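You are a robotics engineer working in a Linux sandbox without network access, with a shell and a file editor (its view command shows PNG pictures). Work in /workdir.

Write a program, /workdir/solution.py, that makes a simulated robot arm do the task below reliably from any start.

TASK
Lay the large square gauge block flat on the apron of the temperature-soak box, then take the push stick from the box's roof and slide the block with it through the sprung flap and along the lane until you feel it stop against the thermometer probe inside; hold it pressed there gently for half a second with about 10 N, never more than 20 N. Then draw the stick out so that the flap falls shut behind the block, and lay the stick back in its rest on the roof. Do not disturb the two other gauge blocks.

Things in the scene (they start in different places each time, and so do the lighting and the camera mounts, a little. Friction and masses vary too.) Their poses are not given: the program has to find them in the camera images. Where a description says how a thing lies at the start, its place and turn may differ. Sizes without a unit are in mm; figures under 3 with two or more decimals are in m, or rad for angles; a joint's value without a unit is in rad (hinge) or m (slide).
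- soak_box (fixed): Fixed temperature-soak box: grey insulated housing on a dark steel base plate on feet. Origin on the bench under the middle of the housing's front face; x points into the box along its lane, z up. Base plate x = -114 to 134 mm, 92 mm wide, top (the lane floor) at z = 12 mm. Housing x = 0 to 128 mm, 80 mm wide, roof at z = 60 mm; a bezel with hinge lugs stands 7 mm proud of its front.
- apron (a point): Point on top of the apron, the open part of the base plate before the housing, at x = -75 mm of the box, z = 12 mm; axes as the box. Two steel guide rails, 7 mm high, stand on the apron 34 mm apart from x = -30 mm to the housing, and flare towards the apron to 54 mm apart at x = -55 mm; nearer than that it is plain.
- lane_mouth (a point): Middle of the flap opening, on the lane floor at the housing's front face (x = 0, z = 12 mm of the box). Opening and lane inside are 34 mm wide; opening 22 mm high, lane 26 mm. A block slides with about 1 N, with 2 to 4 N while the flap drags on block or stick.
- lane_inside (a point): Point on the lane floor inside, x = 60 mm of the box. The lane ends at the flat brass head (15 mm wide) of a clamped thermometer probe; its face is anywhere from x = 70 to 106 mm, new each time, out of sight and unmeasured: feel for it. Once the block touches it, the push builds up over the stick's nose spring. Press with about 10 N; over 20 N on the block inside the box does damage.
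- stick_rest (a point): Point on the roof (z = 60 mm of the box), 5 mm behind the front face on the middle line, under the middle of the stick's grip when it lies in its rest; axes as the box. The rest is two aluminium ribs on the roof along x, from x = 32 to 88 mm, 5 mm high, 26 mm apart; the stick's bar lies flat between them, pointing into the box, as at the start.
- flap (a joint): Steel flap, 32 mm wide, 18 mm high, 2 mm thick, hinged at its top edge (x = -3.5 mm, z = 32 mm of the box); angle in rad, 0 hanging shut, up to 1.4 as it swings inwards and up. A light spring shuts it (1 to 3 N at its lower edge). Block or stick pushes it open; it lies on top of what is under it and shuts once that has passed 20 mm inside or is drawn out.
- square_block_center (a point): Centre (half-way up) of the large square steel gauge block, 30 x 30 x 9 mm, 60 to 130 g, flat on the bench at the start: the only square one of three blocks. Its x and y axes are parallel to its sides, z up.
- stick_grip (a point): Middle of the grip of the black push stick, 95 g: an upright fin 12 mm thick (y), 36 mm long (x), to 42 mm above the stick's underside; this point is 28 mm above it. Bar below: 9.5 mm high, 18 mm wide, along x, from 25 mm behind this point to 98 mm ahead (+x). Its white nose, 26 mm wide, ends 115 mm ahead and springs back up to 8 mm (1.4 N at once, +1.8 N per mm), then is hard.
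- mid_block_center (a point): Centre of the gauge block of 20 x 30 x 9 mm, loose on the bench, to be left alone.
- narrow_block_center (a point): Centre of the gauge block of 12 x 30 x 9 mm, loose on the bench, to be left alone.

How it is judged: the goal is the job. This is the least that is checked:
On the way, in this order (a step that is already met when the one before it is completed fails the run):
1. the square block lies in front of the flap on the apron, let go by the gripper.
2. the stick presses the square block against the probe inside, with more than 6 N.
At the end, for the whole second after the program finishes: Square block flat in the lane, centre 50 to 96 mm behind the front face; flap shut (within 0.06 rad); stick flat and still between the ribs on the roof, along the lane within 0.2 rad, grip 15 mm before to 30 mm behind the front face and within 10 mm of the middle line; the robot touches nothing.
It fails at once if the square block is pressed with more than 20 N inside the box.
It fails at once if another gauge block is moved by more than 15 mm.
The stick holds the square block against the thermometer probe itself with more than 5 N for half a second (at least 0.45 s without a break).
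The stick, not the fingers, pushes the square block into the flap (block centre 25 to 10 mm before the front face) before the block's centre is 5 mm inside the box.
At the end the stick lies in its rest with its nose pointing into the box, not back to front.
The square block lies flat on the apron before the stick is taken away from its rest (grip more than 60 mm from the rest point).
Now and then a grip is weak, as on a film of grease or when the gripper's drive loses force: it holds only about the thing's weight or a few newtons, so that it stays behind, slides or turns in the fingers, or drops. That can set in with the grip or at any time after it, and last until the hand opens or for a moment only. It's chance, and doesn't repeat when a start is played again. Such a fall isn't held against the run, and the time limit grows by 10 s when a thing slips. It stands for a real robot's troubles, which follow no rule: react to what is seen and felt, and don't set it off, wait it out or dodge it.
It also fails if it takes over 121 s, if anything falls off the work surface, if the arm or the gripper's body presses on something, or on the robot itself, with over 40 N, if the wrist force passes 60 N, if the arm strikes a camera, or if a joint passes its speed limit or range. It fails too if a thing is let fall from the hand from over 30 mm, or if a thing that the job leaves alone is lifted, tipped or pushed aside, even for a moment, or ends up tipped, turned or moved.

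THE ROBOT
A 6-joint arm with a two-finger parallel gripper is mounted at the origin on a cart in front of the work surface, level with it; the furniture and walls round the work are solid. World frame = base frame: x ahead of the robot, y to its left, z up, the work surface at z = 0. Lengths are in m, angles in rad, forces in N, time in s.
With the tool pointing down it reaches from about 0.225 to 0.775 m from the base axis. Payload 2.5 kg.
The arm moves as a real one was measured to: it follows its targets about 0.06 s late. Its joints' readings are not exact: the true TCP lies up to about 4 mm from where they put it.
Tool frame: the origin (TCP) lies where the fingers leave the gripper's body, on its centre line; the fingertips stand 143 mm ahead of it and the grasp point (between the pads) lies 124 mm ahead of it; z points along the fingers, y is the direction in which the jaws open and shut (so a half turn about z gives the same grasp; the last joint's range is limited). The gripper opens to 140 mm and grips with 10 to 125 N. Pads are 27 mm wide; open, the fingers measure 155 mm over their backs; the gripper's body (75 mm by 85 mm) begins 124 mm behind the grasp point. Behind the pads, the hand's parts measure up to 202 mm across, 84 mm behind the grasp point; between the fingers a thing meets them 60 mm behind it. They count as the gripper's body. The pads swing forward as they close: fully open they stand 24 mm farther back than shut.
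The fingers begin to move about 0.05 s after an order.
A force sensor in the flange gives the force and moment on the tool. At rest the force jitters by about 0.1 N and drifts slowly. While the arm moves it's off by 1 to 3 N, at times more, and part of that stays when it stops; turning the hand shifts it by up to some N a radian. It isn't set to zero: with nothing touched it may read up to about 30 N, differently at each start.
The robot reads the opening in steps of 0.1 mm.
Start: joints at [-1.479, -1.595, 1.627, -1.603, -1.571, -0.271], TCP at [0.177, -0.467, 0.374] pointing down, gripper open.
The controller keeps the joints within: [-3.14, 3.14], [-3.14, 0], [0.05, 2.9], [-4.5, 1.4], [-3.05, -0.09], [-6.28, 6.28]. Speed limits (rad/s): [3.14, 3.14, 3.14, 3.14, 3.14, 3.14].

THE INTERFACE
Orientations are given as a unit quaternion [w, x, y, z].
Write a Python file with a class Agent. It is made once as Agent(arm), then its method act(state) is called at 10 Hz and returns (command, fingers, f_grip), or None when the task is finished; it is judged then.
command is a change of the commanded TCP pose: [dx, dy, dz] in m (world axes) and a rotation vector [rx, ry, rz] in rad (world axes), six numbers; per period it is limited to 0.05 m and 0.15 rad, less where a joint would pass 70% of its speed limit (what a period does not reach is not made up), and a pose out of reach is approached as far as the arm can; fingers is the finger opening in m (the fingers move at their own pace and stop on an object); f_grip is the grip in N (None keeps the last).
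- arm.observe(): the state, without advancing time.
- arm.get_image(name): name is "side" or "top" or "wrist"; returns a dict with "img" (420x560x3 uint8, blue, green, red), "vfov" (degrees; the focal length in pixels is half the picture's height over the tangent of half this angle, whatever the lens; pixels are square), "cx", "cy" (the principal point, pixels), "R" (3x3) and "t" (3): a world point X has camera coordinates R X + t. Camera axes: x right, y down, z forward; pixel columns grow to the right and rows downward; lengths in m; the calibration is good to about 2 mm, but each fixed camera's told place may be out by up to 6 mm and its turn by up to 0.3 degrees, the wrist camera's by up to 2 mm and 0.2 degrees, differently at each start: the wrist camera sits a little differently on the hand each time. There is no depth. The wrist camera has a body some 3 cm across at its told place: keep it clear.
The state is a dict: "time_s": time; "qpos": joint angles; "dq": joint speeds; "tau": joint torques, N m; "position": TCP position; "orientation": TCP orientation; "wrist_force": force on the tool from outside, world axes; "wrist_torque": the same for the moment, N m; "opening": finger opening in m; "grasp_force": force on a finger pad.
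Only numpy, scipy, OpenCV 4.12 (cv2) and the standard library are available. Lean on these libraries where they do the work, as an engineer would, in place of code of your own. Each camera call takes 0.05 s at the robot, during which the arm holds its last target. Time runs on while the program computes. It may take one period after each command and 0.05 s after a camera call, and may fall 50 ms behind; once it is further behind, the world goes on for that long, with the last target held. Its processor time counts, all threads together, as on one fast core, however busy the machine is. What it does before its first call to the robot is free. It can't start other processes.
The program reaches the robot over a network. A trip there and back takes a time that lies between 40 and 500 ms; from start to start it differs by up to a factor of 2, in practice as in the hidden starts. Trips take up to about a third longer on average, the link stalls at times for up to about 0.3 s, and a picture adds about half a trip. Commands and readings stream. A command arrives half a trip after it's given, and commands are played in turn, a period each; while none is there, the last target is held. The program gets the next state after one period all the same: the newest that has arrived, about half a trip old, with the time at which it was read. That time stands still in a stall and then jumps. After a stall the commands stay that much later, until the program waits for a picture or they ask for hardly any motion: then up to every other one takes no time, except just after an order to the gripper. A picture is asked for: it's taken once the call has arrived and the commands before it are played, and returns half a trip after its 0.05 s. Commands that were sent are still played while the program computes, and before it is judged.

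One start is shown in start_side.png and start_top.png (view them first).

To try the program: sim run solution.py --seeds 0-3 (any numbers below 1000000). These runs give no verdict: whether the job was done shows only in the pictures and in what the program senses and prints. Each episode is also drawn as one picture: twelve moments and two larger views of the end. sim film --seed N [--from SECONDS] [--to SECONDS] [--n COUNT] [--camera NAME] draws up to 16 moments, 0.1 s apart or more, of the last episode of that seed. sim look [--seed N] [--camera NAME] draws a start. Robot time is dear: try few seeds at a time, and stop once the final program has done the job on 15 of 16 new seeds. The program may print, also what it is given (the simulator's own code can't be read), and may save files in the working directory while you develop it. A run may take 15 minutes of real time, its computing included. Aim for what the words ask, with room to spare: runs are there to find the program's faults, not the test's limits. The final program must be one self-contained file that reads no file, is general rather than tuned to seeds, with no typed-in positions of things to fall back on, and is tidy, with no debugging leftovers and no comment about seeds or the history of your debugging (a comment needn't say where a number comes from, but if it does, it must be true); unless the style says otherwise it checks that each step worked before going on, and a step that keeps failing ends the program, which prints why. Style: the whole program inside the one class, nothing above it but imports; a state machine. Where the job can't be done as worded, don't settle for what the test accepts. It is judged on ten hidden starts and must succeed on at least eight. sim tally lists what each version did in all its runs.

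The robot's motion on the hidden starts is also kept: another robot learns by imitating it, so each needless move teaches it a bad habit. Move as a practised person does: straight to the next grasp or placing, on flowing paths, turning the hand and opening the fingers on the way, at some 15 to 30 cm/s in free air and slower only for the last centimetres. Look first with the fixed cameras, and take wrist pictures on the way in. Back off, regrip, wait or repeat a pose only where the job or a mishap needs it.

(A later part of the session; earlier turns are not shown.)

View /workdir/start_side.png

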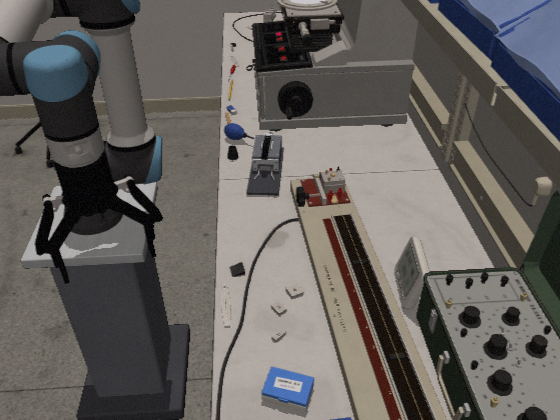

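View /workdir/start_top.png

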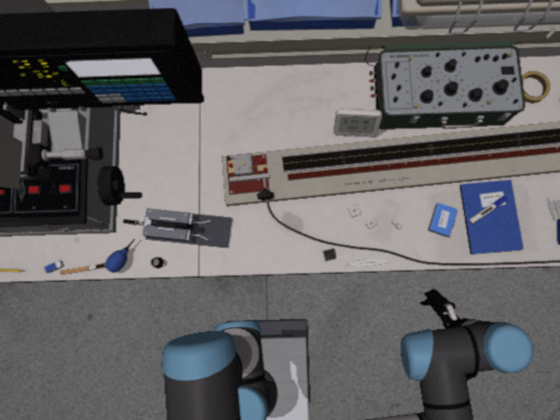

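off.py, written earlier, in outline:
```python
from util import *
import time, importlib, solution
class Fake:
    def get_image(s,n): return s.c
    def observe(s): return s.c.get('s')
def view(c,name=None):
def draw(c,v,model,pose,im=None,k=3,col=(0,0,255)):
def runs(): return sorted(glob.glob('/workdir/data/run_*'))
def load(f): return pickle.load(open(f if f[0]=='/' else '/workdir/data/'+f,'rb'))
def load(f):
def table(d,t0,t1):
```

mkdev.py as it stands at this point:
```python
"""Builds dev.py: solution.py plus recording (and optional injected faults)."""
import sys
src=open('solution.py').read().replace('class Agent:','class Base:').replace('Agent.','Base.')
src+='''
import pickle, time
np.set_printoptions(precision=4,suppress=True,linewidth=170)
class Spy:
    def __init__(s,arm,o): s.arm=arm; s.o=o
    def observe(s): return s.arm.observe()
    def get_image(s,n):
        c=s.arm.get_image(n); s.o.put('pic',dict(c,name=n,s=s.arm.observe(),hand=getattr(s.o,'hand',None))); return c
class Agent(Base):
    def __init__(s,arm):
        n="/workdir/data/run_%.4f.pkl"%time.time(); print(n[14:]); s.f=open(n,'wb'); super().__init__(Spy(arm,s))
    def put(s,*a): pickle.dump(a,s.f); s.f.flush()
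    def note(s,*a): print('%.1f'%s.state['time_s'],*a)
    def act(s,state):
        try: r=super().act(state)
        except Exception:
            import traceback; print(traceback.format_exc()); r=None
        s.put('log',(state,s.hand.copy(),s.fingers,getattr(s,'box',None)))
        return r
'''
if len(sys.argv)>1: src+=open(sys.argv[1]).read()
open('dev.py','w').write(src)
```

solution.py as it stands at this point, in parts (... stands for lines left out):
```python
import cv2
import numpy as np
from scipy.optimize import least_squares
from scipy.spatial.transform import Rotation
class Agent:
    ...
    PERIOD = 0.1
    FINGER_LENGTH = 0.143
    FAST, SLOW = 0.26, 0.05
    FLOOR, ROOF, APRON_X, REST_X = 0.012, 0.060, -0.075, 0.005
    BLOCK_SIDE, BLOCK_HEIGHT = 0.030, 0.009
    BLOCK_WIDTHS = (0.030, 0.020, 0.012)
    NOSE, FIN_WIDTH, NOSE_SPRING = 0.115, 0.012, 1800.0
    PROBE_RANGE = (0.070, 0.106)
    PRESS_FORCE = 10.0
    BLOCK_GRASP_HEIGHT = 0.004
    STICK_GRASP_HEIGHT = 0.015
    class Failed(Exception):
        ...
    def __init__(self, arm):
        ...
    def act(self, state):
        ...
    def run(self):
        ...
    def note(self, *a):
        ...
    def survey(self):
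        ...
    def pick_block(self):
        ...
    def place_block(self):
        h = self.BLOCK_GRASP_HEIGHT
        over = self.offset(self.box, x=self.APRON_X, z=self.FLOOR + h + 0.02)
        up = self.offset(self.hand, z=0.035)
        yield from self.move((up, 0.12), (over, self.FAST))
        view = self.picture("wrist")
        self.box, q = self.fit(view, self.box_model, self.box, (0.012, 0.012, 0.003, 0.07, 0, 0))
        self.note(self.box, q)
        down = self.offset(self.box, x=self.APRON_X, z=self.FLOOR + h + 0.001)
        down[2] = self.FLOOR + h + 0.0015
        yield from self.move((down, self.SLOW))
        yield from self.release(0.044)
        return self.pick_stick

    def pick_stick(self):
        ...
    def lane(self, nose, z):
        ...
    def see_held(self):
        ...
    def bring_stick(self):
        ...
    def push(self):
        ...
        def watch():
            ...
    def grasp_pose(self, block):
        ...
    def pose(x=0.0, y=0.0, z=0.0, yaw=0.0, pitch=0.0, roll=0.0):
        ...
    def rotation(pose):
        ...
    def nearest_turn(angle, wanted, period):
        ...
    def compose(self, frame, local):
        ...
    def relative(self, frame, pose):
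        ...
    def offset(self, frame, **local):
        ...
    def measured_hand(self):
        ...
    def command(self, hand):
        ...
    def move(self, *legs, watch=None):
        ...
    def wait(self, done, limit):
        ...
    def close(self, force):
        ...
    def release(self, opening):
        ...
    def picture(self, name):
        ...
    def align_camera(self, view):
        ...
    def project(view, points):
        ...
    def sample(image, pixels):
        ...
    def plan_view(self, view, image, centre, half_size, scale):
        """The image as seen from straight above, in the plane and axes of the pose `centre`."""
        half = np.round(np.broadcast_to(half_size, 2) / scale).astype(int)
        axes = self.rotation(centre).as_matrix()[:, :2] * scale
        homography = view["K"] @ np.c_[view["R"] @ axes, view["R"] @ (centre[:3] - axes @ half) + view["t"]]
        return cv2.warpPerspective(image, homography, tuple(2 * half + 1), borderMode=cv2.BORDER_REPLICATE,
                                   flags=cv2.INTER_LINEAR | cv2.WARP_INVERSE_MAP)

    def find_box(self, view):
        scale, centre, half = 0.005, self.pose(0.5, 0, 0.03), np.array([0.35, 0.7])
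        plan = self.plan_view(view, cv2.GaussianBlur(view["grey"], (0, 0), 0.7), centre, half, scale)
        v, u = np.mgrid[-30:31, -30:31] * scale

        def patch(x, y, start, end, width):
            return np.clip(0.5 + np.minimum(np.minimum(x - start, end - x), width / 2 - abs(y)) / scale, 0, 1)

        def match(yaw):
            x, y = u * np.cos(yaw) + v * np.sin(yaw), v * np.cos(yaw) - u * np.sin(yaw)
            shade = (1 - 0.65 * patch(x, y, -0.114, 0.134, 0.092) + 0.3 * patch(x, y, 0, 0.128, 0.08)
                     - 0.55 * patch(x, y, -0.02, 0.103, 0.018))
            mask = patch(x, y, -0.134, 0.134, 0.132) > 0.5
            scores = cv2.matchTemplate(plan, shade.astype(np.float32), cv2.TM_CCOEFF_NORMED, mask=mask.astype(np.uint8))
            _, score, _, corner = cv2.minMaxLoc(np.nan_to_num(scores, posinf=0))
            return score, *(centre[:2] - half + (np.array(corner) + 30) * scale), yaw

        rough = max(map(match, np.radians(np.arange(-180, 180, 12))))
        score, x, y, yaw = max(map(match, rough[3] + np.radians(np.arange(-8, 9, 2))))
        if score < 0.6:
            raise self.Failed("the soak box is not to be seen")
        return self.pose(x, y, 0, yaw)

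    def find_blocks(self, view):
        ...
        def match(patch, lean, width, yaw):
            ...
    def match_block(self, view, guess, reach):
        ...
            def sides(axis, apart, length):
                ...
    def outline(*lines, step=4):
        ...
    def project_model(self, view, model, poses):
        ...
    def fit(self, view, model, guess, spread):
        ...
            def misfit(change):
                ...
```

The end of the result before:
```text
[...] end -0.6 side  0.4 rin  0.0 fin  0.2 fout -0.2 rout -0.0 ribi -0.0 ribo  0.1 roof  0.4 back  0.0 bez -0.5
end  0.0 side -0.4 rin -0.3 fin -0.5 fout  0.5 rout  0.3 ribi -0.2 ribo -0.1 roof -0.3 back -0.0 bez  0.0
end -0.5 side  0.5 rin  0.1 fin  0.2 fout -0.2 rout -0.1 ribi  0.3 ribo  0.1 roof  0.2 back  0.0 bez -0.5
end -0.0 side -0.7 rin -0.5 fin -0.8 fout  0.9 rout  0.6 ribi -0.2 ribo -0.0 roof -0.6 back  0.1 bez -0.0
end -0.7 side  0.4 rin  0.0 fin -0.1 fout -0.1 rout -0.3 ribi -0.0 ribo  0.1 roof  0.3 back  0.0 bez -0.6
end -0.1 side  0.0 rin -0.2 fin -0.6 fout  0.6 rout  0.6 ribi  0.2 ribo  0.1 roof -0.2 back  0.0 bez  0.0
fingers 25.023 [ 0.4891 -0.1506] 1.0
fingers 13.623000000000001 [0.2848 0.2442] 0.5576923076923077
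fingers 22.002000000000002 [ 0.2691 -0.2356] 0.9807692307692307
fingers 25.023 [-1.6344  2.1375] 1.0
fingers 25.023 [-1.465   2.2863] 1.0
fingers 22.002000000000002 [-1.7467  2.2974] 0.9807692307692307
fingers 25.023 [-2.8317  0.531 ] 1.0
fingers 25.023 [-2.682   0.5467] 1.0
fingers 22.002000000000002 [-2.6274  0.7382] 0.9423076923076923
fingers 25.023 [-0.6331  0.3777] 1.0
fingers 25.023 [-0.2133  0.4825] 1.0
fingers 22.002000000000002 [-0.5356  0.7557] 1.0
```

```bash
cd /workdir; cat > solution.py <<'E'
import cv2
import numpy as np
from scipy.optimize import least_squares
from scipy.spatial.transform import Rotation


class Agent:
    """Lays the square gauge block on the apron, pushes it to the probe with the stick, stows the stick.

    A state machine: each state is a generator that yields robot commands and returns the next state.
    A pose is [x, y, z, yaw, pitch, roll]. The hand's pose is that of the point between the fingertips,
    with z up the fingers and the jaws along y. The block's and the stick's lie in their undersides,
    the stick's below its grip.
    """

    PERIOD = 0.1
    MAX_TRIES = 6
    FAST, NEAR, SLOW, TURN_RATE = 0.26, 0.14, 0.05, 1.1

    # The box, in its own frame.
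    FLOOR, ROOF, BEZEL_X, APRON_X, REST_X = 0.012, 0.060, -0.007, -0.073, 0.005
    PROBE_NEAREST, PROBE_FARTHEST = 0.070, 0.106

    # Blocks, stick and hand.
    BLOCK_SIDE, BLOCK_HEIGHT, BLOCK_WIDTHS = 0.030, 0.009, (0.030, 0.020, 0.012)
    NOSE, FIN_WIDTH = 0.115, 0.012
    FINGER_LENGTH = 0.143
    BLOCK_GRASP, STICK_GRASP = 0.004, 0.015          # fingertips above the underside of the thing
    BLOCK_OPENING, STICK_OPENING = 0.050, 0.044
    SOFT_GRIP, CARRY_GRIP, PUSH_GRIP = 10.0, 25.0, 60.0

    # Places of the stick: x of its nose, z of its underside.
    BEHIND_BLOCK, CLEAR_OF_FLAP = -0.101, -0.018
    IN_LANE, OVER_BLOCK, OVER_ROOF = 0.015, 0.034, 0.073

    PRESS_FORCE, PRESS_TIME, JAM_FORCE = 10.0, 0.5, 9.0
    NOSE_STIFFNESS, ARM_STIFFNESS = 1800.0, 8000.0

    class Failed(Exception):
        """The job cannot be finished."""

    def __init__(self, arm):
        cv2.setNumThreads(1)
        self.arm = arm
        self.machine = self.run()
        self.state = None
        self.hand = None                # commanded pose
        self.fingers, self.grip = 0.14, self.CARRY_GRIP
        self.camera_shift = None        # correction of the wrist camera's told place
        self.overview = None            # first picture of the top camera
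        self.box = None
        self.blocks = []                # places of gauge blocks, the likeliest for the square one first
        self.stick = None               # where the stick was last known to lie
        self.held = None                # wrist view and stick pose just after the stick was gripped
        self.block_ready = self.pushing = self.pressed = False

        self.box_model = self.outline(
            [(-114, 0, 12), (-114, 46, 12), (-12, 46, 12)],                                      # plate
            [(-55, 27, 19), (-30, 17.2, 19), (-14, 17.2, 19)],                                   # rail
            [(-14, 20.7, 19), (-30, 20.7, 19), (-53, 29.9, 19)],
            [(36, 13.2, 65), (84, 13.2, 65)], [(84, 16.5, 65), (36, 16.5, 65)],                  # rib
            [(6, 40, 59), (90, 40, 59)], [(-7, 38, 48), (-7, 14, 48)], step=4)                   # roof, bezel
        front = ([(28, 9, 9.5), (98, 9, 9.5), (98, 0, 9.5)],
                 [(115, 0, 9.5), (115, 13, 9.5), (107, 13, 9.5), (107, 8, 9.5)])
        self.stick_front_model = self.outline(*front, step=2)
        self.stick_model = self.outline(*front, [(-25, 0, 9.5), (-25, 9, 9.5), (28, 9, 9.5)], step=3)
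        self.block_model = self.outline([(15, 0, 9), (15, 15, 9), (-15, 15, 9), (-15, 0, 9)], step=2)

    def act(self, state):
        self.state = state
        return next(self.machine, None)

    def run(self):
        self.hand = self.measured_hand()
        step, tries = self.survey, {}
        try:
            while step is not None:
                name = step.__name__
                tries[name] = tries.get(name, 0) + 1
                if tries[name] > self.MAX_TRIES:
                    raise self.Failed(f"{name} was tried {self.MAX_TRIES} times without getting further")
                step = yield from step()
            print("Done: the block was pressed against the probe and the stick is back in its rest.")
        except self.Failed as reason:
            print(f"Stopped: {reason}.")

    # ------------------------------------------------------------------ states: the block

    def survey(self):
        """Find the box and the gauge blocks with the fixed cameras."""
        if self.box is None:
            self.overview = self.picture("top")
            self.box = self.find_box(self.overview)
        self.blocks = self.find_blocks(self.picture("side"))
        if not self.blocks:
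            raise self.Failed("no gauge block is to be seen")
        yield self.command(self.hand)
        return self.pick_block

    def pick_block(self):
        """Make sure of the square block with the wrist camera on the way in, and grip it."""
        if not self.blocks:
            return self.survey
        guess = self.blocks.pop(0)
        self.fingers, self.grip = self.BLOCK_OPENING, self.CARRY_GRIP
        hover = self.pose(*guess[:2], guess[2] + 0.055, self.free_jaw_yaw(guess))
        yield from self.move((self.offset(hover, x=-0.01), self.FAST))
        view = self.picture("wrist")
        block = self.match_block(view, guess, 0.025)
        if block is None:
            print("The square block is not here.")
            seen = (self.match_block(view, other, 0.025) for other in self.blocks)
            self.blocks[:0] = [block for block in seen if block is not None]
            return self.pick_block
        yaw = self.nearest_turn(block[3], hover[3], np.pi / 2)
        grasp = self.pose(*block[:2], block[2] + self.BLOCK_GRASP, yaw)
        yield from self.move((self.raised(grasp, 0.02), self.NEAR), (grasp, self.SLOW))
        if (yield from self.close_on(self.BLOCK_SIDE)):
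            return self.place_block
        print("The grip on the block failed.")
        yield from self.let_go(self.BLOCK_OPENING)
        self.blocks.insert(0, block)
        return self.pick_block

    def place_block(self):
        """Carry the block to the apron, measure the box from there and set the block down."""
        height = self.FLOOR + self.BLOCK_GRASP
        legs = [(self.raised(self.hand, 0.028), self.NEAR),
                (self.offset(self.box, x=self.APRON_X, z=height + 0.018), self.FAST)]
        if self.relative(self.box, self.hand)[0] < -0.22:
            lane_end = self.offset(self.box, x=-0.17, z=height + 0.018)
            share = np.linalg.norm((lane_end - self.hand)[:2])
            lane_end[3] = self.hand[3] + (lane_end[3] - self.hand[3]) * share / (share + 0.06)
            legs.insert(1, (lane_end, self.FAST))
        start = self.hand
        if (yield from self.carry(self.BLOCK_SIDE, *legs)):
            view = self.picture("wrist")
            self.measure_box(view)
            down = self.offset(self.box, x=self.APRON_X, z=height + 0.0005)
            self.grip = self.SOFT_GRIP
            if (yield from self.carry(self.BLOCK_SIDE, (self.raised(down, 0.009), 0.08), (down, self.SLOW))):
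                yield from self.let_go(self.STICK_OPENING)
                self.stick = self.offset(self.box, x=self.REST_X, z=self.ROOF)
                return self.pick_stick
        print("The block slipped out of the fingers.")
        self.stick = self.stick if np.linalg.norm((self.stick - start)[:2]) > 0.03 else start
        self.lost_at = self.stick
        return self.find_block

    def find_block(self):
        """Look for the square block around the place where it was lost."""
        self.fingers = self.BLOCK_OPENING
        over = self.pose(*self.lost_at[:2], 0.11, self.hand[3])
        yield from self.move((self.offset(over, x=-0.035), self.FAST))
        view = self.picture("wrist")
        block = self.match_block(view, self.pose(*self.lost_at[:2], self.ground(self.lost_at)), 0.065)
        if block is None:
            return self.survey
        block[2] = self.ground(block)
        self.blocks.insert(0, block)
        return self.pick_block

    # ------------------------------------------------------------------ states: the stick

    def pick_stick(self):
        """From above the rest, check the block and the stick, and grip the stick."""
        self.fingers = self.STICK_OPENING
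        rest = self.offset(self.box, x=self.REST_X, z=self.ROOF)
        hover = self.raised(rest, 0.055)
        yield from self.move((self.at_height(self.hand, max(self.hand[2], 0.055)), self.NEAR), (hover, self.FAST))
        view = self.picture("wrist")
        self.block_ready = self.block_on_apron([view])
        if not self.block_ready:
            print("The block does not lie right on the apron.")
            self.lost_at = self.offset(self.box, x=self.APRON_X - 0.02)
            return self.find_block
        stick, quality = self.fit([view], self.stick_front_model, rest, (0.015, 0.005, 0, 0.08, 0, 0))
        if quality < 0.5:
            self.stick = rest
            return self.find_stick
        self.stick = self.offset(rest, x=self.relative(rest, stick)[0])
        if (yield from self.grasp_stick()):
            return self.bring_stick
        return self.pick_stick

    def bring_stick(self):
        """Lift the stick, check the grip, and bring the nose down behind the block."""
        nose_x = self.nose()[0]
        over_box = nose_x > self.CLEAR_OF_FLAP
        if not (yield from self.lift_stick(self.OVER_ROOF if over_box else self.OVER_BLOCK)):
            return (yield from self.put_back())
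        legs = [(self.on_lane(self.BEHIND_BLOCK, self.OVER_BLOCK), 0.2),
                (self.on_lane(self.BEHIND_BLOCK, self.IN_LANE), 0.08)]
        if over_box:
            legs.insert(0, (self.on_lane(self.CLEAR_OF_FLAP - 0.01, self.OVER_ROOF), self.FAST))
        if not (yield from self.carry(self.FIN_WIDTH, *legs)):
            return self.stick_dropped()
        view = self.picture("wrist")
        if self.stick_slipped(view):
            yield from self.lay_down(self.raised(self.hand, -0.011))
            return self.find_stick
        self.block_ready = self.block_on_apron([view])
        return self.push_block if self.block_ready else self.return_stick

    def push_block(self):
        """Slide the block through the flap, feel for the probe and press against it."""
        self.pushing, self.grip = True, self.PUSH_GRIP
        to_box = self.rotation(self.box).inv()
        idle = to_box.apply(self.state["wrist_force"])
        drags = []

        def jammed():
            force = to_box.apply(self.state["wrist_force"])
            drags.append(-force[0])
            return np.abs(force - idle).max() > self.JAM_FORCE or not self.holds(self.FIN_WIDTH)

        start = self.nose()[0]
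        free_end = max(self.PROBE_NEAREST - self.BLOCK_SIDE - 0.003, start)
        stops = ((start, 0.04), (min(start + 0.016, free_end), 0.04), (max(free_end - 0.006, start), 0.06),
                 (free_end, 0.02))
        slid = yield from self.move(*((self.on_lane(x, self.IN_LANE), speed) for x, speed in stops), stop=jammed)
        if slid and (yield from self.press(np.median(drags[-5:]))):
            self.pressed = True
            return self.return_stick
        print("The push jammed or the stick gave way in the fingers.")
        self.grip = self.SOFT_GRIP
        reached = self.relative(self.box, self.measured_hand())[0] + self.NOSE
        yield from self.lay_down(self.on_lane(reached - (0 if slid else 0.004), self.FLOOR))
        return self.find_stick

    def press(self, drag):
        """Feel for the probe, never commanding more than the nose spring can take up, and hold the force."""
        axis = self.rotation(self.box).apply([-1, 0, 0])
        limit = self.PROBE_FARTHEST - self.BLOCK_SIDE + 0.008
        nose_x, since = self.nose()[0], None
        deadline = self.state["time_s"] + 10
        while self.state["time_s"] < deadline and self.holds(self.FIN_WIDTH):
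            force = self.state["wrist_force"] @ axis - drag
            reached = self.relative(self.box, self.measured_hand())[0] + self.NOSE
            if abs(force - self.PRESS_FORCE) > 2:
                since = None
                if reached > limit - 0.001:
                    return False
            elif since is None:
                since = self.state["time_s"]
            elif self.state["time_s"] - since >= self.PRESS_TIME:
                print(f"Pressed with {force:.1f} N, the nose {1000 * reached:.0f} mm inside the box.")
                return True
            lead = (self.PRESS_FORCE - max(force, 0)) / self.NOSE_STIFFNESS + self.PRESS_FORCE / self.ARM_STIFFNESS
            nose_x += np.clip(0.6 * (min(reached + lead, limit) - nose_x), -0.002, 0.0013)
            yield self.command(self.on_lane(nose_x, self.IN_LANE))
        return False

    def return_stick(self):
        """Draw the stick out of the box, raise it to roof height and check the grip."""
        nose_x, _, nose_z = self.nose()[:3]
        legs = []
        if nose_x > self.CLEAR_OF_FLAP and nose_z < self.OVER_BLOCK:
            self.stick = self.offset(self.box, x=self.CLEAR_OF_FLAP - self.NOSE, z=self.FLOOR)
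            legs = [(self.on_lane(nose_x - 0.008, self.IN_LANE), self.SLOW),
                    (self.on_lane(self.CLEAR_OF_FLAP, self.IN_LANE), 0.11)]
        if (yield from self.lift_stick(self.OVER_ROOF, *legs)):
            self.pushing = False
            return self.stow_stick
        return (yield from self.put_back())

    def stow_stick(self):
        """Lay the stick between the ribs, let go and check from above."""
        rest = self.offset(self.box, x=self.REST_X, z=self.ROOF)
        nose_x = self.REST_X + self.NOSE
        self.grip = self.SOFT_GRIP
        if not (yield from self.carry(self.FIN_WIDTH, (self.on_lane(nose_x, self.OVER_ROOF), 0.2),
                                      (self.on_lane(nose_x, self.ROOF + 0.0003), 0.04))):
            return self.stick_dropped()
        yield from self.let_go(self.STICK_OPENING)
        yield from self.move((self.raised(rest, 0.055), self.NEAR))
        stick, quality = self.fit([self.picture("wrist")], self.stick_front_model, rest,
                                  (0.015, 0.005, 0, 0.08, 0, 0))
        x, y, _, yaw = self.relative(rest, stick)[:4]
        if quality < 0.5 or abs(x) > 0.014 or abs(y + 0.055 * yaw) > 0.005 or abs(yaw) > 0.12:
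            print("The stick does not lie right in its rest.")
            self.stick = rest
            return self.find_stick
        return None if self.pressed else self.pick_stick

    def find_stick(self):
        """Locate a stick that slipped, from two sides for depth, and grip it where it lies."""
        self.fingers = self.STICK_OPENING
        last = self.relative(self.box, self.stick)
        height = max(last[2], self.FLOOR) + 0.065
        views = []
        for side in (-0.022, 0.022):
            look = self.offset(self.box, x=last[0] - 0.035, y=last[1] + side, z=height)
            yield from self.move((self.at_height(self.hand, height), self.NEAR), (look, self.FAST))
            views.append(self.picture("wrist"))
        self.stick = self.locate_stick(views, last)
        if not self.pushing and not self.pressed:
            self.block_ready = self.block_on_apron(views)
        if not (yield from self.grasp_stick()):
            return self.find_stick
        if self.pressed or not self.block_ready:
            return self.return_stick
        return self.push_block if self.pushing else self.bring_stick

    # ------------------------------------------------------------------ handling the stick

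    def grasp_stick(self):
        grasp = self.offset(self.stick, z=self.STICK_GRASP)
        above = self.offset(grasp, z=0.035)
        legs = [(self.offset(grasp, z=0.015), self.NEAR), (grasp, self.SLOW)]
        if np.linalg.norm(self.relative(grasp, self.hand)[:2]) > 0.016:
            legs.insert(0, (above, self.NEAR))
        yield from self.move(*legs)
        self.fingers, self.grip = 0.0, self.CARRY_GRIP
        yield from self.hold_still(3)
        view = self.picture("wrist")
        if not (yield from self.close_on(self.FIN_WIDTH)):
            print("The grip on the stick failed.")
            yield from self.let_go(self.STICK_OPENING)
            return False
        if not (self.pushing and self.nose()[0] > self.CLEAR_OF_FLAP):
            stick, _ = self.fit([view], self.stick_front_model, self.stick, (0.004, 0.002, 0, 0.03, 0.03, 0))
            self.held = view, stick
        return True

    def lift_stick(self, height, *legs):
        """After the given legs, raise the stick to a height and level it. True if it stayed firm in the fingers."""
        start = legs[-1][0] if legs else self.hand
        up = self.pose(*start[:2], max(height + self.STICK_GRASP, start[2] + 0.008), start[3])
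        speed = np.clip(4 * (up[2] - start[2]), 0.06, 0.18)
        if not (yield from self.carry(self.FIN_WIDTH, *legs, (up, speed))):
            return False
        self.grip = self.CARRY_GRIP
        return not self.stick_slipped(self.picture("wrist"))

    def put_back(self):
        """Return a stick that slipped on being lifted to where it lay."""
        if self.holds(self.FIN_WIDTH):
            yield from self.lay_down(self.offset(self.stick, z=self.STICK_GRASP + 0.002))
        else:
            print("The stick stayed behind.")
        in_rest = np.linalg.norm(self.relative(self.box, self.stick)[:3] - [self.REST_X, 0, self.ROOF]) < 0.012
        return self.pick_stick if in_rest and not self.pressed else self.find_stick

    def lay_down(self, pose):
        """Set the stick down with a grip soft enough for it to settle, and let go."""
        self.grip = self.SOFT_GRIP
        yield from self.move((pose, self.SLOW))
        yield from self.let_go(self.STICK_OPENING)
        self.stick = self.offset(pose, z=-self.STICK_GRASP)

    def stick_dropped(self):
        print("The stick slipped out of the fingers.")
        self.stick = self.offset(self.lost_at, z=-self.STICK_GRASP)
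        return self.find_stick

    def on_lane(self, nose_x, height):
        """Hand pose that holds the stick along the box's middle line."""
        return self.offset(self.box, x=nose_x - self.NOSE, z=height + self.STICK_GRASP)

    def nose(self):
        """Commanded pose of the held stick's nose in the box's frame."""
        return self.relative(self.box, self.offset(self.hand, x=self.NOSE, z=-self.STICK_GRASP))

    # ------------------------------------------------------------------ motion and gripper

    def command(self, hand):
        old, new = (self.offset(pose, z=self.FINGER_LENGTH) for pose in (self.hand, hand))
        turn = self.rotation(new) * self.rotation(old).inv()
        self.hand = np.array(hand)
        return np.r_[new[:3] - old[:3], turn.as_rotvec()], self.fingers, self.grip

    def move(self, *legs, stop=None):
        """Pass through (pose, speed) legs, with starts, corners and ends smoothed. False if `stop` ended it."""
        poses, times, blend = [self.hand], [0.0], 0.4
        for pose, speed in legs:
            pose = np.r_[pose[:3], self.nearest_turn(pose[3], poses[-1][3], 2 * np.pi), pose[4:]]
            change = pose - poses[-1]
            duration = max(np.linalg.norm(change[:3]) / speed, np.abs(change[3:]).max() / self.TURN_RATE)
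            times.append(times[-1] + duration + 1e-6)
            poses.append(pose)
        window = np.hanning(51)
        steps = round((times[-1] + blend) / self.PERIOD)
        clock = np.linspace(0, times[-1] + blend, steps + 1)[1:, None] - np.linspace(0, blend, len(window))
        path = np.transpose([np.interp(clock, times, values) @ window for values in np.transpose(poses)])
        for pose in path / window.sum():
            if stop and stop():
                return False
            yield self.command(pose)
        return True

    def carry(self, width, *legs):
        """Move with a thing in the hand. If it is lost, note where, brake and return False."""
        trail = [self.hand]

        def lost():
            trail.append(self.hand)
            if self.holds(width):
                self.lost_at = self.measured_hand()
            return not self.holds(width)

        self.lost_at = self.hand
        if (yield from self.move(*legs, stop=lost)):
            return True
        for share in (0.6, 0.25):
            yield self.command(self.hand + share * (trail[-1] - trail[-2]))
        return False

    def hold_still(self, periods):
        for _ in range(periods):
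            yield self.command(self.hand)

    def holds(self, width):
        return abs(self.state["opening"] - width) < 0.006

    def close_on(self, width):
        """Close the fingers. True if they grip something of this width with force."""
        self.fingers = 0.0
        for _ in range(14):
            if self.state["grasp_force"] > self.grip / 2 or self.state["opening"] < width / 2:
                break
            yield self.command(self.hand)
        return self.holds(width) and self.state["grasp_force"] > self.grip / 2

    def let_go(self, opening):
        self.fingers = opening
        yield from self.hold_still(2)

    # ------------------------------------------------------------------ poses

    @staticmethod
    def pose(x=0.0, y=0.0, z=0.0, yaw=0.0, pitch=0.0, roll=0.0):
        return np.array([x, y, z, yaw, pitch, roll], float)

    @staticmethod
    def rotation(pose):
        return Rotation.from_euler("ZYX", pose[..., 3:])

    @staticmethod
    def nearest_turn(angle, wanted, period):
        return angle + period * np.round((wanted - angle) / period)

    @staticmethod
    def at_height(pose, z):
        return np.r_[pose[:2], z, pose[3:]]

    def raised(self, pose, rise):
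        return self.at_height(pose, pose[2] + rise)

    def offset(self, frame, **local):
        turn, local = self.rotation(frame), self.pose(**local)
        return np.r_[frame[:3] + turn.apply(local[:3]), (turn * self.rotation(local)).as_euler("ZYX")]

    def relative(self, frame, pose):
        back = self.rotation(frame).inv()
        return np.r_[back.apply(pose[:3] - frame[:3]), (back * self.rotation(pose)).as_euler("ZYX")]

    def measured_hand(self):
        tool = Rotation.from_quat(self.state["orientation"], scalar_first=True)
        tips = self.state["position"] + tool.apply([0, 0, self.FINGER_LENGTH])
        return np.r_[tips, (tool * Rotation.from_euler("x", np.pi)).as_euler("ZYX")]

    def ground(self, pose):
        """Height of what a block at this place lies on: the bench, the plate, or the plate's edge."""
        x, y = self.relative(self.box, pose)[:2]
        outside = max(-0.114 - x, x - 0.134, abs(y) - 0.046)
        return np.interp(outside, [-0.002, 0.002, 0.016], [self.FLOOR, 0.008, 0])

    # ------------------------------------------------------------------ seeing: the things

    def find_box(self, view):
        """Rough pose of the box: correlate its plan of dark plate, grey roof and black stick with the picture."""
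        scale, centre, half = 0.005, self.pose(0.5, 0, 0.03), np.array([0.35, 0.7])
        plan = self.plan_view(view, cv2.GaussianBlur(view["grey"], (0, 0), 0.7), centre, half, scale)
        v, u = np.mgrid[-30:31, -30:31] * scale

        def match(yaw):
            x, y = u * np.cos(yaw) + v * np.sin(yaw), v * np.cos(yaw) - u * np.sin(yaw)

            def patch(start, end, width):
                inside = np.minimum(np.minimum(x - start, end - x), width / 2 - abs(y))
                return np.clip(0.5 + inside / scale, 0, 1).astype(np.float32)

            shade = 0.3 * patch(0, 0.128, 0.08) - 0.65 * patch(-0.114, 0.134, 0.092) - 0.55 * patch(-0.02, 0.103, 0.018)
            scores = cv2.matchTemplate(plan, shade, cv2.TM_CCOEFF_NORMED, mask=patch(-0.134, 0.134, 0.132).round())
            _, score, _, corner = cv2.minMaxLoc(np.nan_to_num(scores, posinf=0))
            return score, *(centre[:2] - half + (np.array(corner) + 30) * scale), yaw

        rough = max(map(match, np.radians(np.arange(-180, 180, 12))))
        score, x, y, yaw = max(map(match, rough[3] + np.radians(np.arange(-8, 9, 2))))
        if score < 0.6:
            raise self.Failed("the soak box is not to be seen")
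        return self.pose(x, y, 0, yaw)

    def measure_box(self, view):
        box, quality = self.fit([view], self.box_model, self.box, (0.018, 0.018, 0.002, 0.07, 0, 0), samples=1200)
        if quality < 0.5:
            raise self.Failed("the wrist camera does not make out the box")
        self.box = self.at_height(box, 0)

    def find_blocks(self, view):
        """Places of gauge blocks in an oblique view, the one most like the square block first.

        A block's top is as bright as the bench; what shows is its shaded sides and the number on it.
        """
        scale, centre, half = 0.0015, self.pose(0.5, 0, self.BLOCK_HEIGHT), np.array([0.27, 0.69])
        colour = self.plan_view(view, view["colour"], centre, half, scale)
        grey = colour.mean(2)
        bench = np.median(colour[grey > np.percentile(grey, 75)], 0)
        bare = ((abs(grey - bench.mean()) < 0.22) & (np.ptp(colour - bench, axis=2) < 0.1)).astype(np.float32)
        dark = np.minimum(cv2.morphologyEx(grey, cv2.MORPH_BLACKHAT, np.ones((15, 15))), bench.mean() - grey)
        dark = np.clip(dark, 0, 0.8)
        _, labels, stats, centroids = cv2.connectedComponentsWithStats((dark > 0.2).astype(np.uint8))
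        too_long = stats[:, 2:4].max(1) * scale > 0.065
        dark[cv2.dilate((too_long[labels] & (labels > 0)).astype(np.uint8), np.ones((3, 3))) > 0] = 0
        v, u = np.mgrid[-22:23, -22:23].astype(np.float32) * scale
        radius = np.hypot(u, v)
        number = 0.7 * np.exp(-(radius / 0.0035) ** 2)
        eye = -view["R"].T @ view["t"]

        def match(patch, lean, width, yaw):
            shifts = np.linspace(0, lean, 4, dtype=np.float32)[..., None, None]
            x, y = u - shifts[:, 0], v - shifts[:, 1]
            cos, sin = np.float32([np.cos(yaw), np.sin(yaw)])
            outside = np.maximum(abs(x * cos + y * sin) - self.BLOCK_SIDE / 2, abs(y * cos - x * sin) - width / 2)
            slices = np.clip(0.5 - outside / 0.002, 0, 1)
            scores = cv2.matchTemplate(patch, slices.max(0) - slices[0] + number, cv2.TM_CCOEFF_NORMED)
            _, score, _, corner = cv2.minMaxLoc(scores)
            return score, *((np.array(corner) - 10) * scale), yaw

        found = []
        for centroid in centroids[~too_long & (stats[:, 4] > 20)]:
            lean = (eye[:2] - (centre[:2] - half + centroid * scale)) * self.BLOCK_HEIGHT / eye[2]
            spot = centroid - 1.5 * lean / scale
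            around = cv2.getRectSubPix(bare, radius.shape, spot)[abs(radius - 0.029) < 0.004]
            black = cv2.getRectSubPix(grey, radius.shape, spot) < bench.mean() - 1
            if around.mean() < 0.55 or black.mean() > 0.15:
                continue
            patch = cv2.getRectSubPix(dark, (65, 65), spot)
            square, *others = (max(match(patch, lean, width, yaw) for yaw in np.radians(np.arange(0, span, 7.5)))
                               for width, span in zip(self.BLOCK_WIDTHS, (90, 180, 180)))
            if max(square, *others)[0] > 0.6:
                place = centre[:2] - half + spot * scale + square[1:3]
                found.append((3 * square[0] - 2 * max(others)[0], *place, square[3]))
        blocks = []
        for _, x, y, yaw in sorted(found, reverse=True):
            if all(np.hypot(x - other[0], y - other[1]) > 0.025 for other in blocks):
                blocks.append(self.pose(x, y, 0, yaw))
        return blocks

    def match_block(self, view, guess, reach):
        """Pose of the square block within reach of a guess, by its four top edges and its number, or None."""
        scale, rim = 0.0006, 30
        half = round(reach / scale)
        inner = np.s_[rim:-rim, rim:-rim]
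        sizes = {size for width in self.BLOCK_WIDTHS for size in ((width, self.BLOCK_SIDE), (self.BLOCK_SIDE, width))}
        best = {width: (0, guess) for width in self.BLOCK_WIDTHS}

        def side_pair(slopes, axis, apart, length):
            span = 2 * round(length / scale / 2 - 4) + 1
            blue, green, red = cv2.split(abs(cv2.blur(slopes[axis], (span, 1) if axis else (1, span))))
            line = np.sqrt(np.maximum(np.maximum(blue, green), red))
            gap = round(apart / scale / 2)
            return (np.roll(line, gap, 1 - axis) + np.roll(line, -gap, 1 - axis))[inner]

        for yaw in np.radians(np.arange(0, 90, 2)):
            frame = self.pose(*guess[:2], guess[2] + self.BLOCK_HEIGHT, yaw)
            plan = self.plan_view(view, view["colour"], frame, (half + rim) * scale, scale)
            clear = self.plan_view(view, view["clear"], frame, half * scale, scale)
            marks = np.clip(cv2.morphologyEx(plan[..., 1], cv2.MORPH_BLACKHAT, np.ones((7, 7))), 0, 0.4)
            number = (cv2.GaussianBlur(marks, (0, 0), 4) - cv2.blur(marks, (35, 35)))[inner] * clear
            weight = clear * (0.6 + 0.4 * np.clip(number / np.clip(number.max(), 0.06, 0.12), 0, 1)) / 4
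            slopes = [np.clip(cv2.Sobel(plan, -1, dx, 1 - dx, scale=3), -1, 1) for dx in (1, 0)]
            for size in sizes:
                scores = (side_pair(slopes, 0, *size) + side_pair(slopes, 1, *size[::-1])) * weight
                _, score, _, (i, j) = cv2.minMaxLoc(scores)
                if score > best[min(size)][0]:
                    best[min(size)] = score, (frame, (i - half) * scale, (j - half) * scale)
        (square, place), (mid, _), (narrow, _) = best.values()
        if square < max(0.55, mid, narrow - 0.1):
            return None
        frame, x, y = place
        return self.offset(frame, x=x, y=y, z=-self.BLOCK_HEIGHT)

    def free_jaw_yaw(self, block):
        """The hand yaw for gripping a block that leaves the fingers most room and needs little turning."""
        if block[2] > self.FLOOR / 2:
            return self.nearest_turn(block[3], self.box[3], np.pi / 2)

        def cost(yaw):
            frame = self.pose(*block[:3], yaw)
            plan = self.plan_view(self.overview, self.overview["colour"], frame, 0.05, 0.002)
            clutter = abs(plan - np.median(plan, (0, 1))).max(2) > 0.2
            under_fingers = np.r_[clutter[:15, 16:35], clutter[-15:, 16:35]].mean()
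            others = [abs(self.relative(frame, other)[:2]) for other in self.blocks]
            crowding = sum(max(min(0.040 - x, 0.068 - y), 0) for x, y in others if np.hypot(x, y) > 0.025)
            return under_fingers + 30 * crowding + 0.03 * abs(yaw - halfway)

        halfway = (self.hand[3] + self.box[3]) / 2
        return min((self.nearest_turn(block[3] + turn, halfway, np.pi) for turn in (0, np.pi / 2)), key=cost)

    def block_on_apron(self, views):
        """True if the block lies on the apron where the stick can push it between the rails."""
        place = self.offset(self.box, x=self.APRON_X, z=self.FLOOR)
        block, quality = self.fit(views, self.block_model, place, (0.008, 0.008, 0, 0.2, 0, 0), samples=300)
        x, y, _, yaw = self.relative(place, block)[:4]
        return quality > 0.6 and x > -0.009 and abs(y) < 0.006 and abs(yaw) < 0.2

    def stick_slipped(self, view):
        """True if the stick no longer sits in the wrist picture where it sat when it was gripped."""
        first_view, first = self.held
        view = {**view, "R": first_view["R"], "t": first_view["t"]}
        stick, quality = self.fit([view], self.stick_front_model, first, (0.004, 0.002, 0, 0.03, 0.04, 0), samples=200)
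        change = self.relative(first, stick)
        allowed = 2.5 if self.pressed else 1
        slipped = quality < 0.45 or abs(change[0]) > 0.002 * allowed or abs(change[4]) > 0.022 * allowed
        if slipped:
            print("The stick has slipped in the fingers.")
        return slipped

    def locate_stick(self, views, last):
        """Pose of the upright stick near its last known place, which is given in the box's frame."""
        if self.pushing:
            housing = np.array([self.offset(self.box, x=x, y=y, z=z)[:3] for x in (self.BEZEL_X - 0.002, 0.128)
                                for y in (-0.04, 0.04) for z in (self.FLOOR, self.ROOF)])
            masked = [{**view, "clear": cv2.fillConvexPoly(
                view["clear"].copy(), cv2.convexHull(self.project(view, housing).astype(np.int32)), 0)} for view in views]
            guess = self.offset(self.box, x=last[0] - 0.01, z=self.FLOOR)
            stick, quality = self.fit(masked, self.stick_model, guess, (0.06, 0.006, 0, 0.08, 0, 0), samples=2000)
            if quality > 0.7 and self.relative(self.box, stick)[0] > -0.125:
                return stick
        guess = self.offset(self.box, x=last[0], y=last[1], z=0.03, pitch=-0.2)
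        stick, quality = self.fit(views, self.stick_model, guess, (0.07, 0.04, 0.035, 0.5, 0.45, 0), samples=12000)
        if quality < 0.5:
            raise self.Failed("the stick is not to be found lying upright where it slipped")
        return stick

    # ------------------------------------------------------------------ seeing: cameras and edge fitting

    def picture(self, name):
        """A view: the camera, the image as grey and as log colour, and a mask of what the fingers leave clear."""
        shot = self.arm.get_image(name)
        self.state = self.arm.observe()
        image = shot["img"]
        focal = image.shape[0] / 2 / np.tan(np.radians(shot["vfov"]) / 2)
        view = {"K": np.array([[focal, 0, shot["cx"]], [0, focal, shot["cy"]], [0, 0, 1]]),
                "R": np.array(shot["R"]), "t": np.array(shot["t"]),
                "colour": np.log(image.astype(np.float32) + 12),
                "grey": cv2.cvtColor(image, cv2.COLOR_BGR2GRAY).astype(np.float32),
                "clear": np.ones(image.shape[:2], np.float32)}
        if name == "wrist":
            hand, half = self.measured_hand(), self.state["opening"] / 2
            if self.camera_shift is None:
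                self.camera_shift = self.camera_error(view, hand, half)
            view["t"] = view["t"] + self.camera_shift
            tips = np.array([self.offset(hand, x=0.0135, y=y)[:3] for y in (half, -half)])
            (left, row), (right, _) = self.project(view, tips).astype(int)
            view["clear"][row - 3:] = 0
            view["clear"][row - 3:row + 140, left + 4:right - 3] = 1
        return view

    def camera_error(self, view, hand, half_opening):
        """Shift of the wrist camera that puts the open fingertips where the picture shows them."""
        y = 1000 * half_opening
        model = self.outline([(12.5, y, 0), (-10, y, 0)], [(13.5, y + 5, 0), (13.5, y + 1, 0)], step=1)
        tips = self.offset(hand, z=0.0015)
        seen, quality = self.fit([view], model, tips, (0.004, 0.004, 0, 0, 0, 0), samples=100)
        return view["R"] @ (seen - tips)[:3] if quality > 0.7 else np.zeros(3)

    @staticmethod
    def project(view, points):
        pixels = points @ (view["K"] @ view["R"]).T + view["K"] @ view["t"]
        return pixels[..., :2] / pixels[..., 2:]

    @staticmethod
    def sample(image, pixels):
        return cv2.remap(image, pixels.astype(np.float32), None, cv2.INTER_LINEAR)

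    def plan_view(self, view, image, centre, half_size, scale):
        """The image as seen from straight above, in the plane and axes of the pose `centre`."""
        half = np.round(np.broadcast_to(half_size, 2) / scale).astype(int)
        axes = self.rotation(centre).as_matrix()[:, :2] * scale
        homography = view["K"] @ np.c_[view["R"] @ axes, view["R"] @ (centre[:3] - axes @ half) + view["t"]]
        return cv2.warpPerspective(image, homography, tuple(2 * half + 1), borderMode=cv2.BORDER_REPLICATE,
                                   flags=cv2.INTER_LINEAR | cv2.WARP_INVERSE_MAP)

    @staticmethod
    def outline(*lines, step):
        """An edge model: points and normals to their brighter side, mirrored in the plane y = 0.

        The lines are in mm and, seen from above, have the brighter side on their left.
        """
        points, normals = [], []
        for line in lines:
            for start, end in zip(np.array(line[:-1], float), np.array(line[1:], float)):
                length = np.linalg.norm(end - start)
                count = max(round(length / step), 1)
                points += [start + (end - start) * (k + 0.5) / count for k in range(count)]
                normals += [np.cross([0, 0, 1], end - start) / length] * count
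        model = np.array([np.array(points) / 1000, normals])
        return np.concatenate([model, model * [1, -1, 1]], 1)

    def project_model(self, view, model, poses):
        """Pixels and unit image normals of a model's edge points, at one pose or many."""
        turns = self.rotation(poses).as_matrix().swapaxes(-1, -2)
        pixels, beside = (self.project(view, points @ turns + poses[..., None, :3])
                          for points in (model[0], model[0] + 0.001 * model[1]))
        normals = beside - pixels
        return pixels, normals / np.hypot(normals[..., :1], normals[..., 1:])

    def edge_contrast(self, view, model, poses, blur):
        """For each pose, how well the picture's shades agree with the model, on both of its sides alike."""
        pixels, normals = self.project_model(view, model, poses)
        shade = np.where(view["clear"] > 0, cv2.GaussianBlur(view["colour"][..., 1], (0, 0), blur), np.nan)
        shade[[0, -1]] = shade[:, [0, -1]] = np.nan
        contrast = self.sample(shade, pixels + normals * blur) - self.sample(shade, pixels - normals * blur)
        left, right = np.split(np.tanh(np.nan_to_num(contrast) / 0.2), 2, axis=1)
        return (np.minimum(left, right) + 0.2 * (left + right)).sum(1)

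    def find_edges(self, view, model, pose, reach):
        """Sub-pixel edges along the model's normals, the normals, and which points are found and are in sight."""
        pixels, normals = self.project_model(view, model, pose)
        along = np.arange(-reach, reach + 0.1, 0.25)
        spots = pixels[:, None] + normals[:, None] * along[:, None]
        bright, dim = (self.sample(view["grey"], spots + side * normals[:, None]) for side in (0.75, -0.75))
        rise = np.maximum(bright - dim, 0)
        weights = np.maximum(rise - 0.5 * rise.max(1, keepdims=True), 0) + 1e-6
        edges = pixels + normals * (weights @ along / weights.sum(1))[:, None]
        in_sight = self.sample(view["clear"], spots).min(1) > 0.99
        return edges, normals, in_sight & ((rise / (bright + 12)).max(1) > 0.08), in_sight

    def fit(self, views, model, guess, spread, samples=500):
        """Pose of a model within `spread` of a guess, and the share of its edge points that the views bear out.

        A narrowing random search finds the neighbourhood, robust least squares on the edges the exact pose.
        """
        spread = np.array(spread, float)
        free = spread > 0
        random = np.random.default_rng(0)
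        best = guess[None]
        for blur, share, count in ((2.0, 1.0, samples), (1.5, 0.3, samples // 3), (1.0, 0.1, samples // 3)):
            poses = np.r_[best, random.choice(best, count) + random.uniform(-1, 1, (count, 6)) * spread * share]
            scores = sum(self.edge_contrast(view, model, poses, blur) for view in views)
            best = poses[np.argsort(-scores)[:1 + samples // 400]]

        def changed(change):
            pose = guess.copy()
            pose[free] += change * spread[free]
            return pose

        def misfit(change, found):
            return np.concatenate([((self.project_model(view, model, changed(change))[0] - edges) * normals).sum(1)[seen]
                                   for view, (edges, normals, seen, _) in zip(views, found)] + [0.5 * change])

        change = (best[0] - guess)[free] / spread[free]
        for reach in (3.0, 2.0, 2.0):
            found = [self.find_edges(view, model, changed(change), reach) for view in views]
            result = least_squares(misfit, change, loss="cauchy", f_scale=0.5, max_nfev=6, args=(found,))
            change = result.x
        in_sight = np.concatenate([item[3] for item in found])
        borne_out = np.sum(abs(result.fun[:-len(change)]) < 1.2)
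        return changed(change), borne_out / max(in_sight.sum(), 0.3 * len(in_sight))
E
python3 - <<'E'
s=open('solution.py').read()
s=s.replace('''        self.stick = self.stick if np.linalg.norm((self.stick - start)[:2]) > 0.03 else start
        self.lost_at = self.stick
''','').replace("        start = self.hand\n        if (yield from self.carry(self.BLOCK_SIDE, *legs))","        if (yield from self.carry(self.BLOCK_SIDE, *legs))")
s=s.replace("                self.stick = self.offset(self.box, x=self.REST_X, z=self.ROOF)\n                return self.pick_stick","                return self.pick_stick")
s=s.replace("        self.held = None ","        self.lost_at = None             # hand pose at which a thing was last felt in the fingers\n        self.held = None ")
open('solution.py','w').write(s)
s=open('mkdev.py').read()
s=s.replace("    def note(s,*a): print('%.1f'%s.state['time_s'],*a)\n","""    def note(s,*a): print('%.1f'%s.state['time_s'],*a)
    def fit(s,views,model,guess,spread,**k):
        t=time.process_time(); p,q=super().fit(views,model,guess,spread,**k)
        n=[a for a in('box_model','stick_front_model','stick_model','block_model') if getattr(s,a) is model]
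        r=s.relative(s.box,p) if n==['stick_model'] else s.relative(guess,p)
        s.note('  fit',n[0][:-6] if n else 'fingers','%.1f %.1f %.1f  %.3f %.3f q=%.2f (%.2fs)'%(*r[:3]*1e3,*r[3:5],q,time.process_time()-t)); return p,q
""")
s=s.replace("src+='''","src=src.replace('                step = yield from step()','                self.note(name); step = yield from step()').replace('        if square < max(','        self.note(\"  match %.2f %.2f %.2f\"%(square,mid,narrow))\\n        if square < max(')\nsrc+='''",1)
open('mkdev.py','w').write(s)
E
cat > t7.py <<'E'
from off import *
for d in starts():
    F.c=dict(d['top'],s=d['s']); v=A.picture('top'); b=A.find_box(v); F.c=dict(d['side'],s=d['s']); t=time.process_time(); c=A.find_blocks(A.picture('side')); t=time.process_time()-t
    A.overview=v; A.box=b; A.blocks=c[1:]; A.hand=A.measured_hand()
    print(b[[0,1,3]],'%.2f'%t,'%.2f'%A.free_jaw_yaw(c[0]),*[x[:2].round(3) for x in c])
E
python3 t7.py; python3 mkdev.py; sim run dev.py --seeds 18-19
```

```text
[0.455  0.11   1.5708] 0.46 -0.52 [ 0.488 -0.328] [0.545 0.15 ] [0.431 0.356] [0.374 0.331] [0.683 0.176] [ 0.389 -0.21 ] [ 0.503 -0.445] [0.454 0.337] [ 0.55  -0.389]
[0.49   0.12   1.3614] 0.45 0.52 [ 0.509 -0.314] [0.569 0.158] [ 0.466 -0.46 ] [0.729 0.156] [0.681 0.187] [ 0.386 -0.203] [ 0.516 -0.226] [ 0.365 -0.392]
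[0.44   0.105  1.3614] 0.48 -0.26 [ 0.494 -0.316] [ 0.513 -0.239] [0.684 0.196] [0.732 0.169] [0.561 0.167] [ 0.389 -0.198] [ 0.371 -0.39 ] [ 0.525 -0.465] [0.458 0.002]
[0.455 0.105 1.501] 0.42 -0.26 [ 0.494 -0.388] [ 0.478 -0.311] [0.686 0.176] [ 0.392 -0.21 ] [0.41  0.448] [ 0.53  -0.326]
[0.46   0.175  1.4312] 0.45 -0.26 [ 0.49  -0.463] [0.55  0.163] [ 0.477 -0.327] [ 0.383 -0.201] [ 0.549 -0.279] [0.398 0.466]
[0.445  0.08   1.3614] 0.43 0.00 [ 0.5   -0.248] [ 0.507 -0.49 ] [0.679 0.18 ] [ 0.373 -0.212] [ 0.787 -0.228] [0.486 0.328] [ 0.454 -0.321]
[0.475  0.105  1.4312] 0.35 0.79 [ 0.507 -0.348] [ 0.524 -0.423] [ 0.39 -0.2 ] [ 0.462 -0.411] [0.51  0.375]
[0.48   0.15   1.3963] 0.39 -0.52 [ 0.491 -0.277] [0.408 0.159] [ 0.492 -0.439] [ 0.386 -0.202] [ 0.788 -0.22 ] [0.679 0.195] [ 0.472 -0.372]
[0.46   0.155  1.5359] 0.68 -0.39 [ 0.458 -0.391] [0.392 0.147] [0.557 0.145] [0.68  0.171] [ 0.376 -0.218] [ 0.525 -0.287] [ 0.476 -0.458] [0.467 0.409]
[0.485  0.12   1.5359] 0.49 0.79 [ 0.514 -0.204] [0.394 0.162] [ 0.371 -0.206] [ 0.493 -0.312] [0.676 0.194] [ 0.787 -0.216] [ 0.513 -0.416] [0.472 0.383]
[0.455  0.135  1.3963] 0.44 0.00 [ 0.447 -0.425] [ 0.375 -0.198] [ 0.444 -0.556] [0.466 0.043] [ 0.491 -0.351] [0.483 0.393] [ 0.522 -0.265]
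[0.455  0.145  1.3614] 0.45 0.13 [ 0.474 -0.325] [ 0.537 -0.236] [ 0.506 -0.458] [0.683 0.197] [ 0.39  -0.199] [0.417 0.341]
seed 18: ran (29.98 s, 0.93 s of it while the program computed)
  peaks (forces smoothed over 0.04 s; joint_speed as a share of its limit): {'wrist_N': 10.51, 'joint_speed': 0.3}
  printed:
    run_1799222536.3252.pkl
    0.0 survey
    1.6 pick_block
    4.1   fit fingers -2.9 0.0 -0.0  0.000 0.000 q=1.00 (0.01s)
    4.1   match 0.63 0.53 0.57
    5.8 place_block
    8.9   fit box 4.8 -2.6 2.1  0.023 0.000 q=0.95 (0.09s)
    9.9 pick_stick
    11.5   fit block -1.1 1.0 0.0  -0.003 0.000 q=1.00 (0.01s)
    11.5   fit stick_front -0.5 1.8 0.0  -0.002 0.000 q=0.85 (0.02s)
    13.2   fit stick_front 0.0 -0.3 0.0  0.001 -0.016 q=0.93 (0.02s)
    13.2 bring_stick
    14.3   fit stick_front 0.0 -0.0 -0.0  -0.000 -0.003 q=1.00 (0.02s)
    16.3   fit stick_front 0.1 0.1 -0.0  -0.001 -0.007 q=1.00 (0.01s)
    16.3   fit block 0.2 -1.4 0.0  -0.008 0.000 q=1.00 (0.02s)
    16.3 push_block
    Pressed with 9.5 N, the nose 79 mm inside the box.
    23.6 return_stick
    25.8   fit stick_front 0.1 -0.2 -0.0  0.001 -0.038 q=1.00 (0.01s)
    25.8 stow_stick
    28.6   fit stick_front -0.3 0.4 0.0  -0.005 0.000 q=0.89 (0.01s)
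    Done: the block was pressed against the probe and the stick is back in its rest.
seed 19: ran (25.95 s, 0.78 s of it while the program computed)
  peaks (forces smoothed over 0.04 s; joint_speed as a share of its limit): {'wrist_N': 10.79, 'joint_speed': 0.28}
  printed:
    run_1799222536.2709.pkl
    0.0 survey
    1.3 pick_block
    3.6   fit fingers -1.5 1.4 -0.0  0.000 0.000 q=1.00 (0.01s)
    3.6   match 0.74 0.65 0.73
    5.1 place_block
    7.9   fit box -1.8 -1.1 0.8  0.017 0.000 q=0.94 (0.07s)
    8.8 pick_stick
    10.3   fit block -0.1 0.9 0.0  -0.026 0.000 q=1.00 (0.01s)
    10.3   fit stick_front 1.1 2.6 0.0  -0.011 0.000 q=0.99 (0.02s)
    11.9   fit stick_front 0.2 -0.4 0.0  0.000 -0.018 q=0.98 (0.02s)
    11.9 bring_stick
    12.8   fit stick_front 0.0 0.0 -0.0  -0.001 -0.008 q=0.97 (0.01s)
    14.8   fit stick_front -0.0 0.0 0.0  0.000 0.002 q=1.00 (0.01s)
    14.8   fit block -0.1 -1.6 0.0  -0.028 0.000 q=1.00 (0.01s)
    14.8 push_block
    Pressed with 9.8 N, the nose 55 mm inside the box.
    20.0 return_stick
    21.9   fit stick_front -0.0 -0.0 0.0  0.000 -0.012 q=0.99 (0.02s)
    21.9 stow_stick
    24.6   fit stick_front -0.3 0.1 0.0  -0.002 0.000 q=1.00 (0.02s)
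    Done: the block was pressed against the probe and the stick is back in its rest.
seed 18 drawn, picture: /workdir/pics/film_26_18.png
seed 19 drawn, picture: /workdir/pics/film_26_19.png
2 run
```

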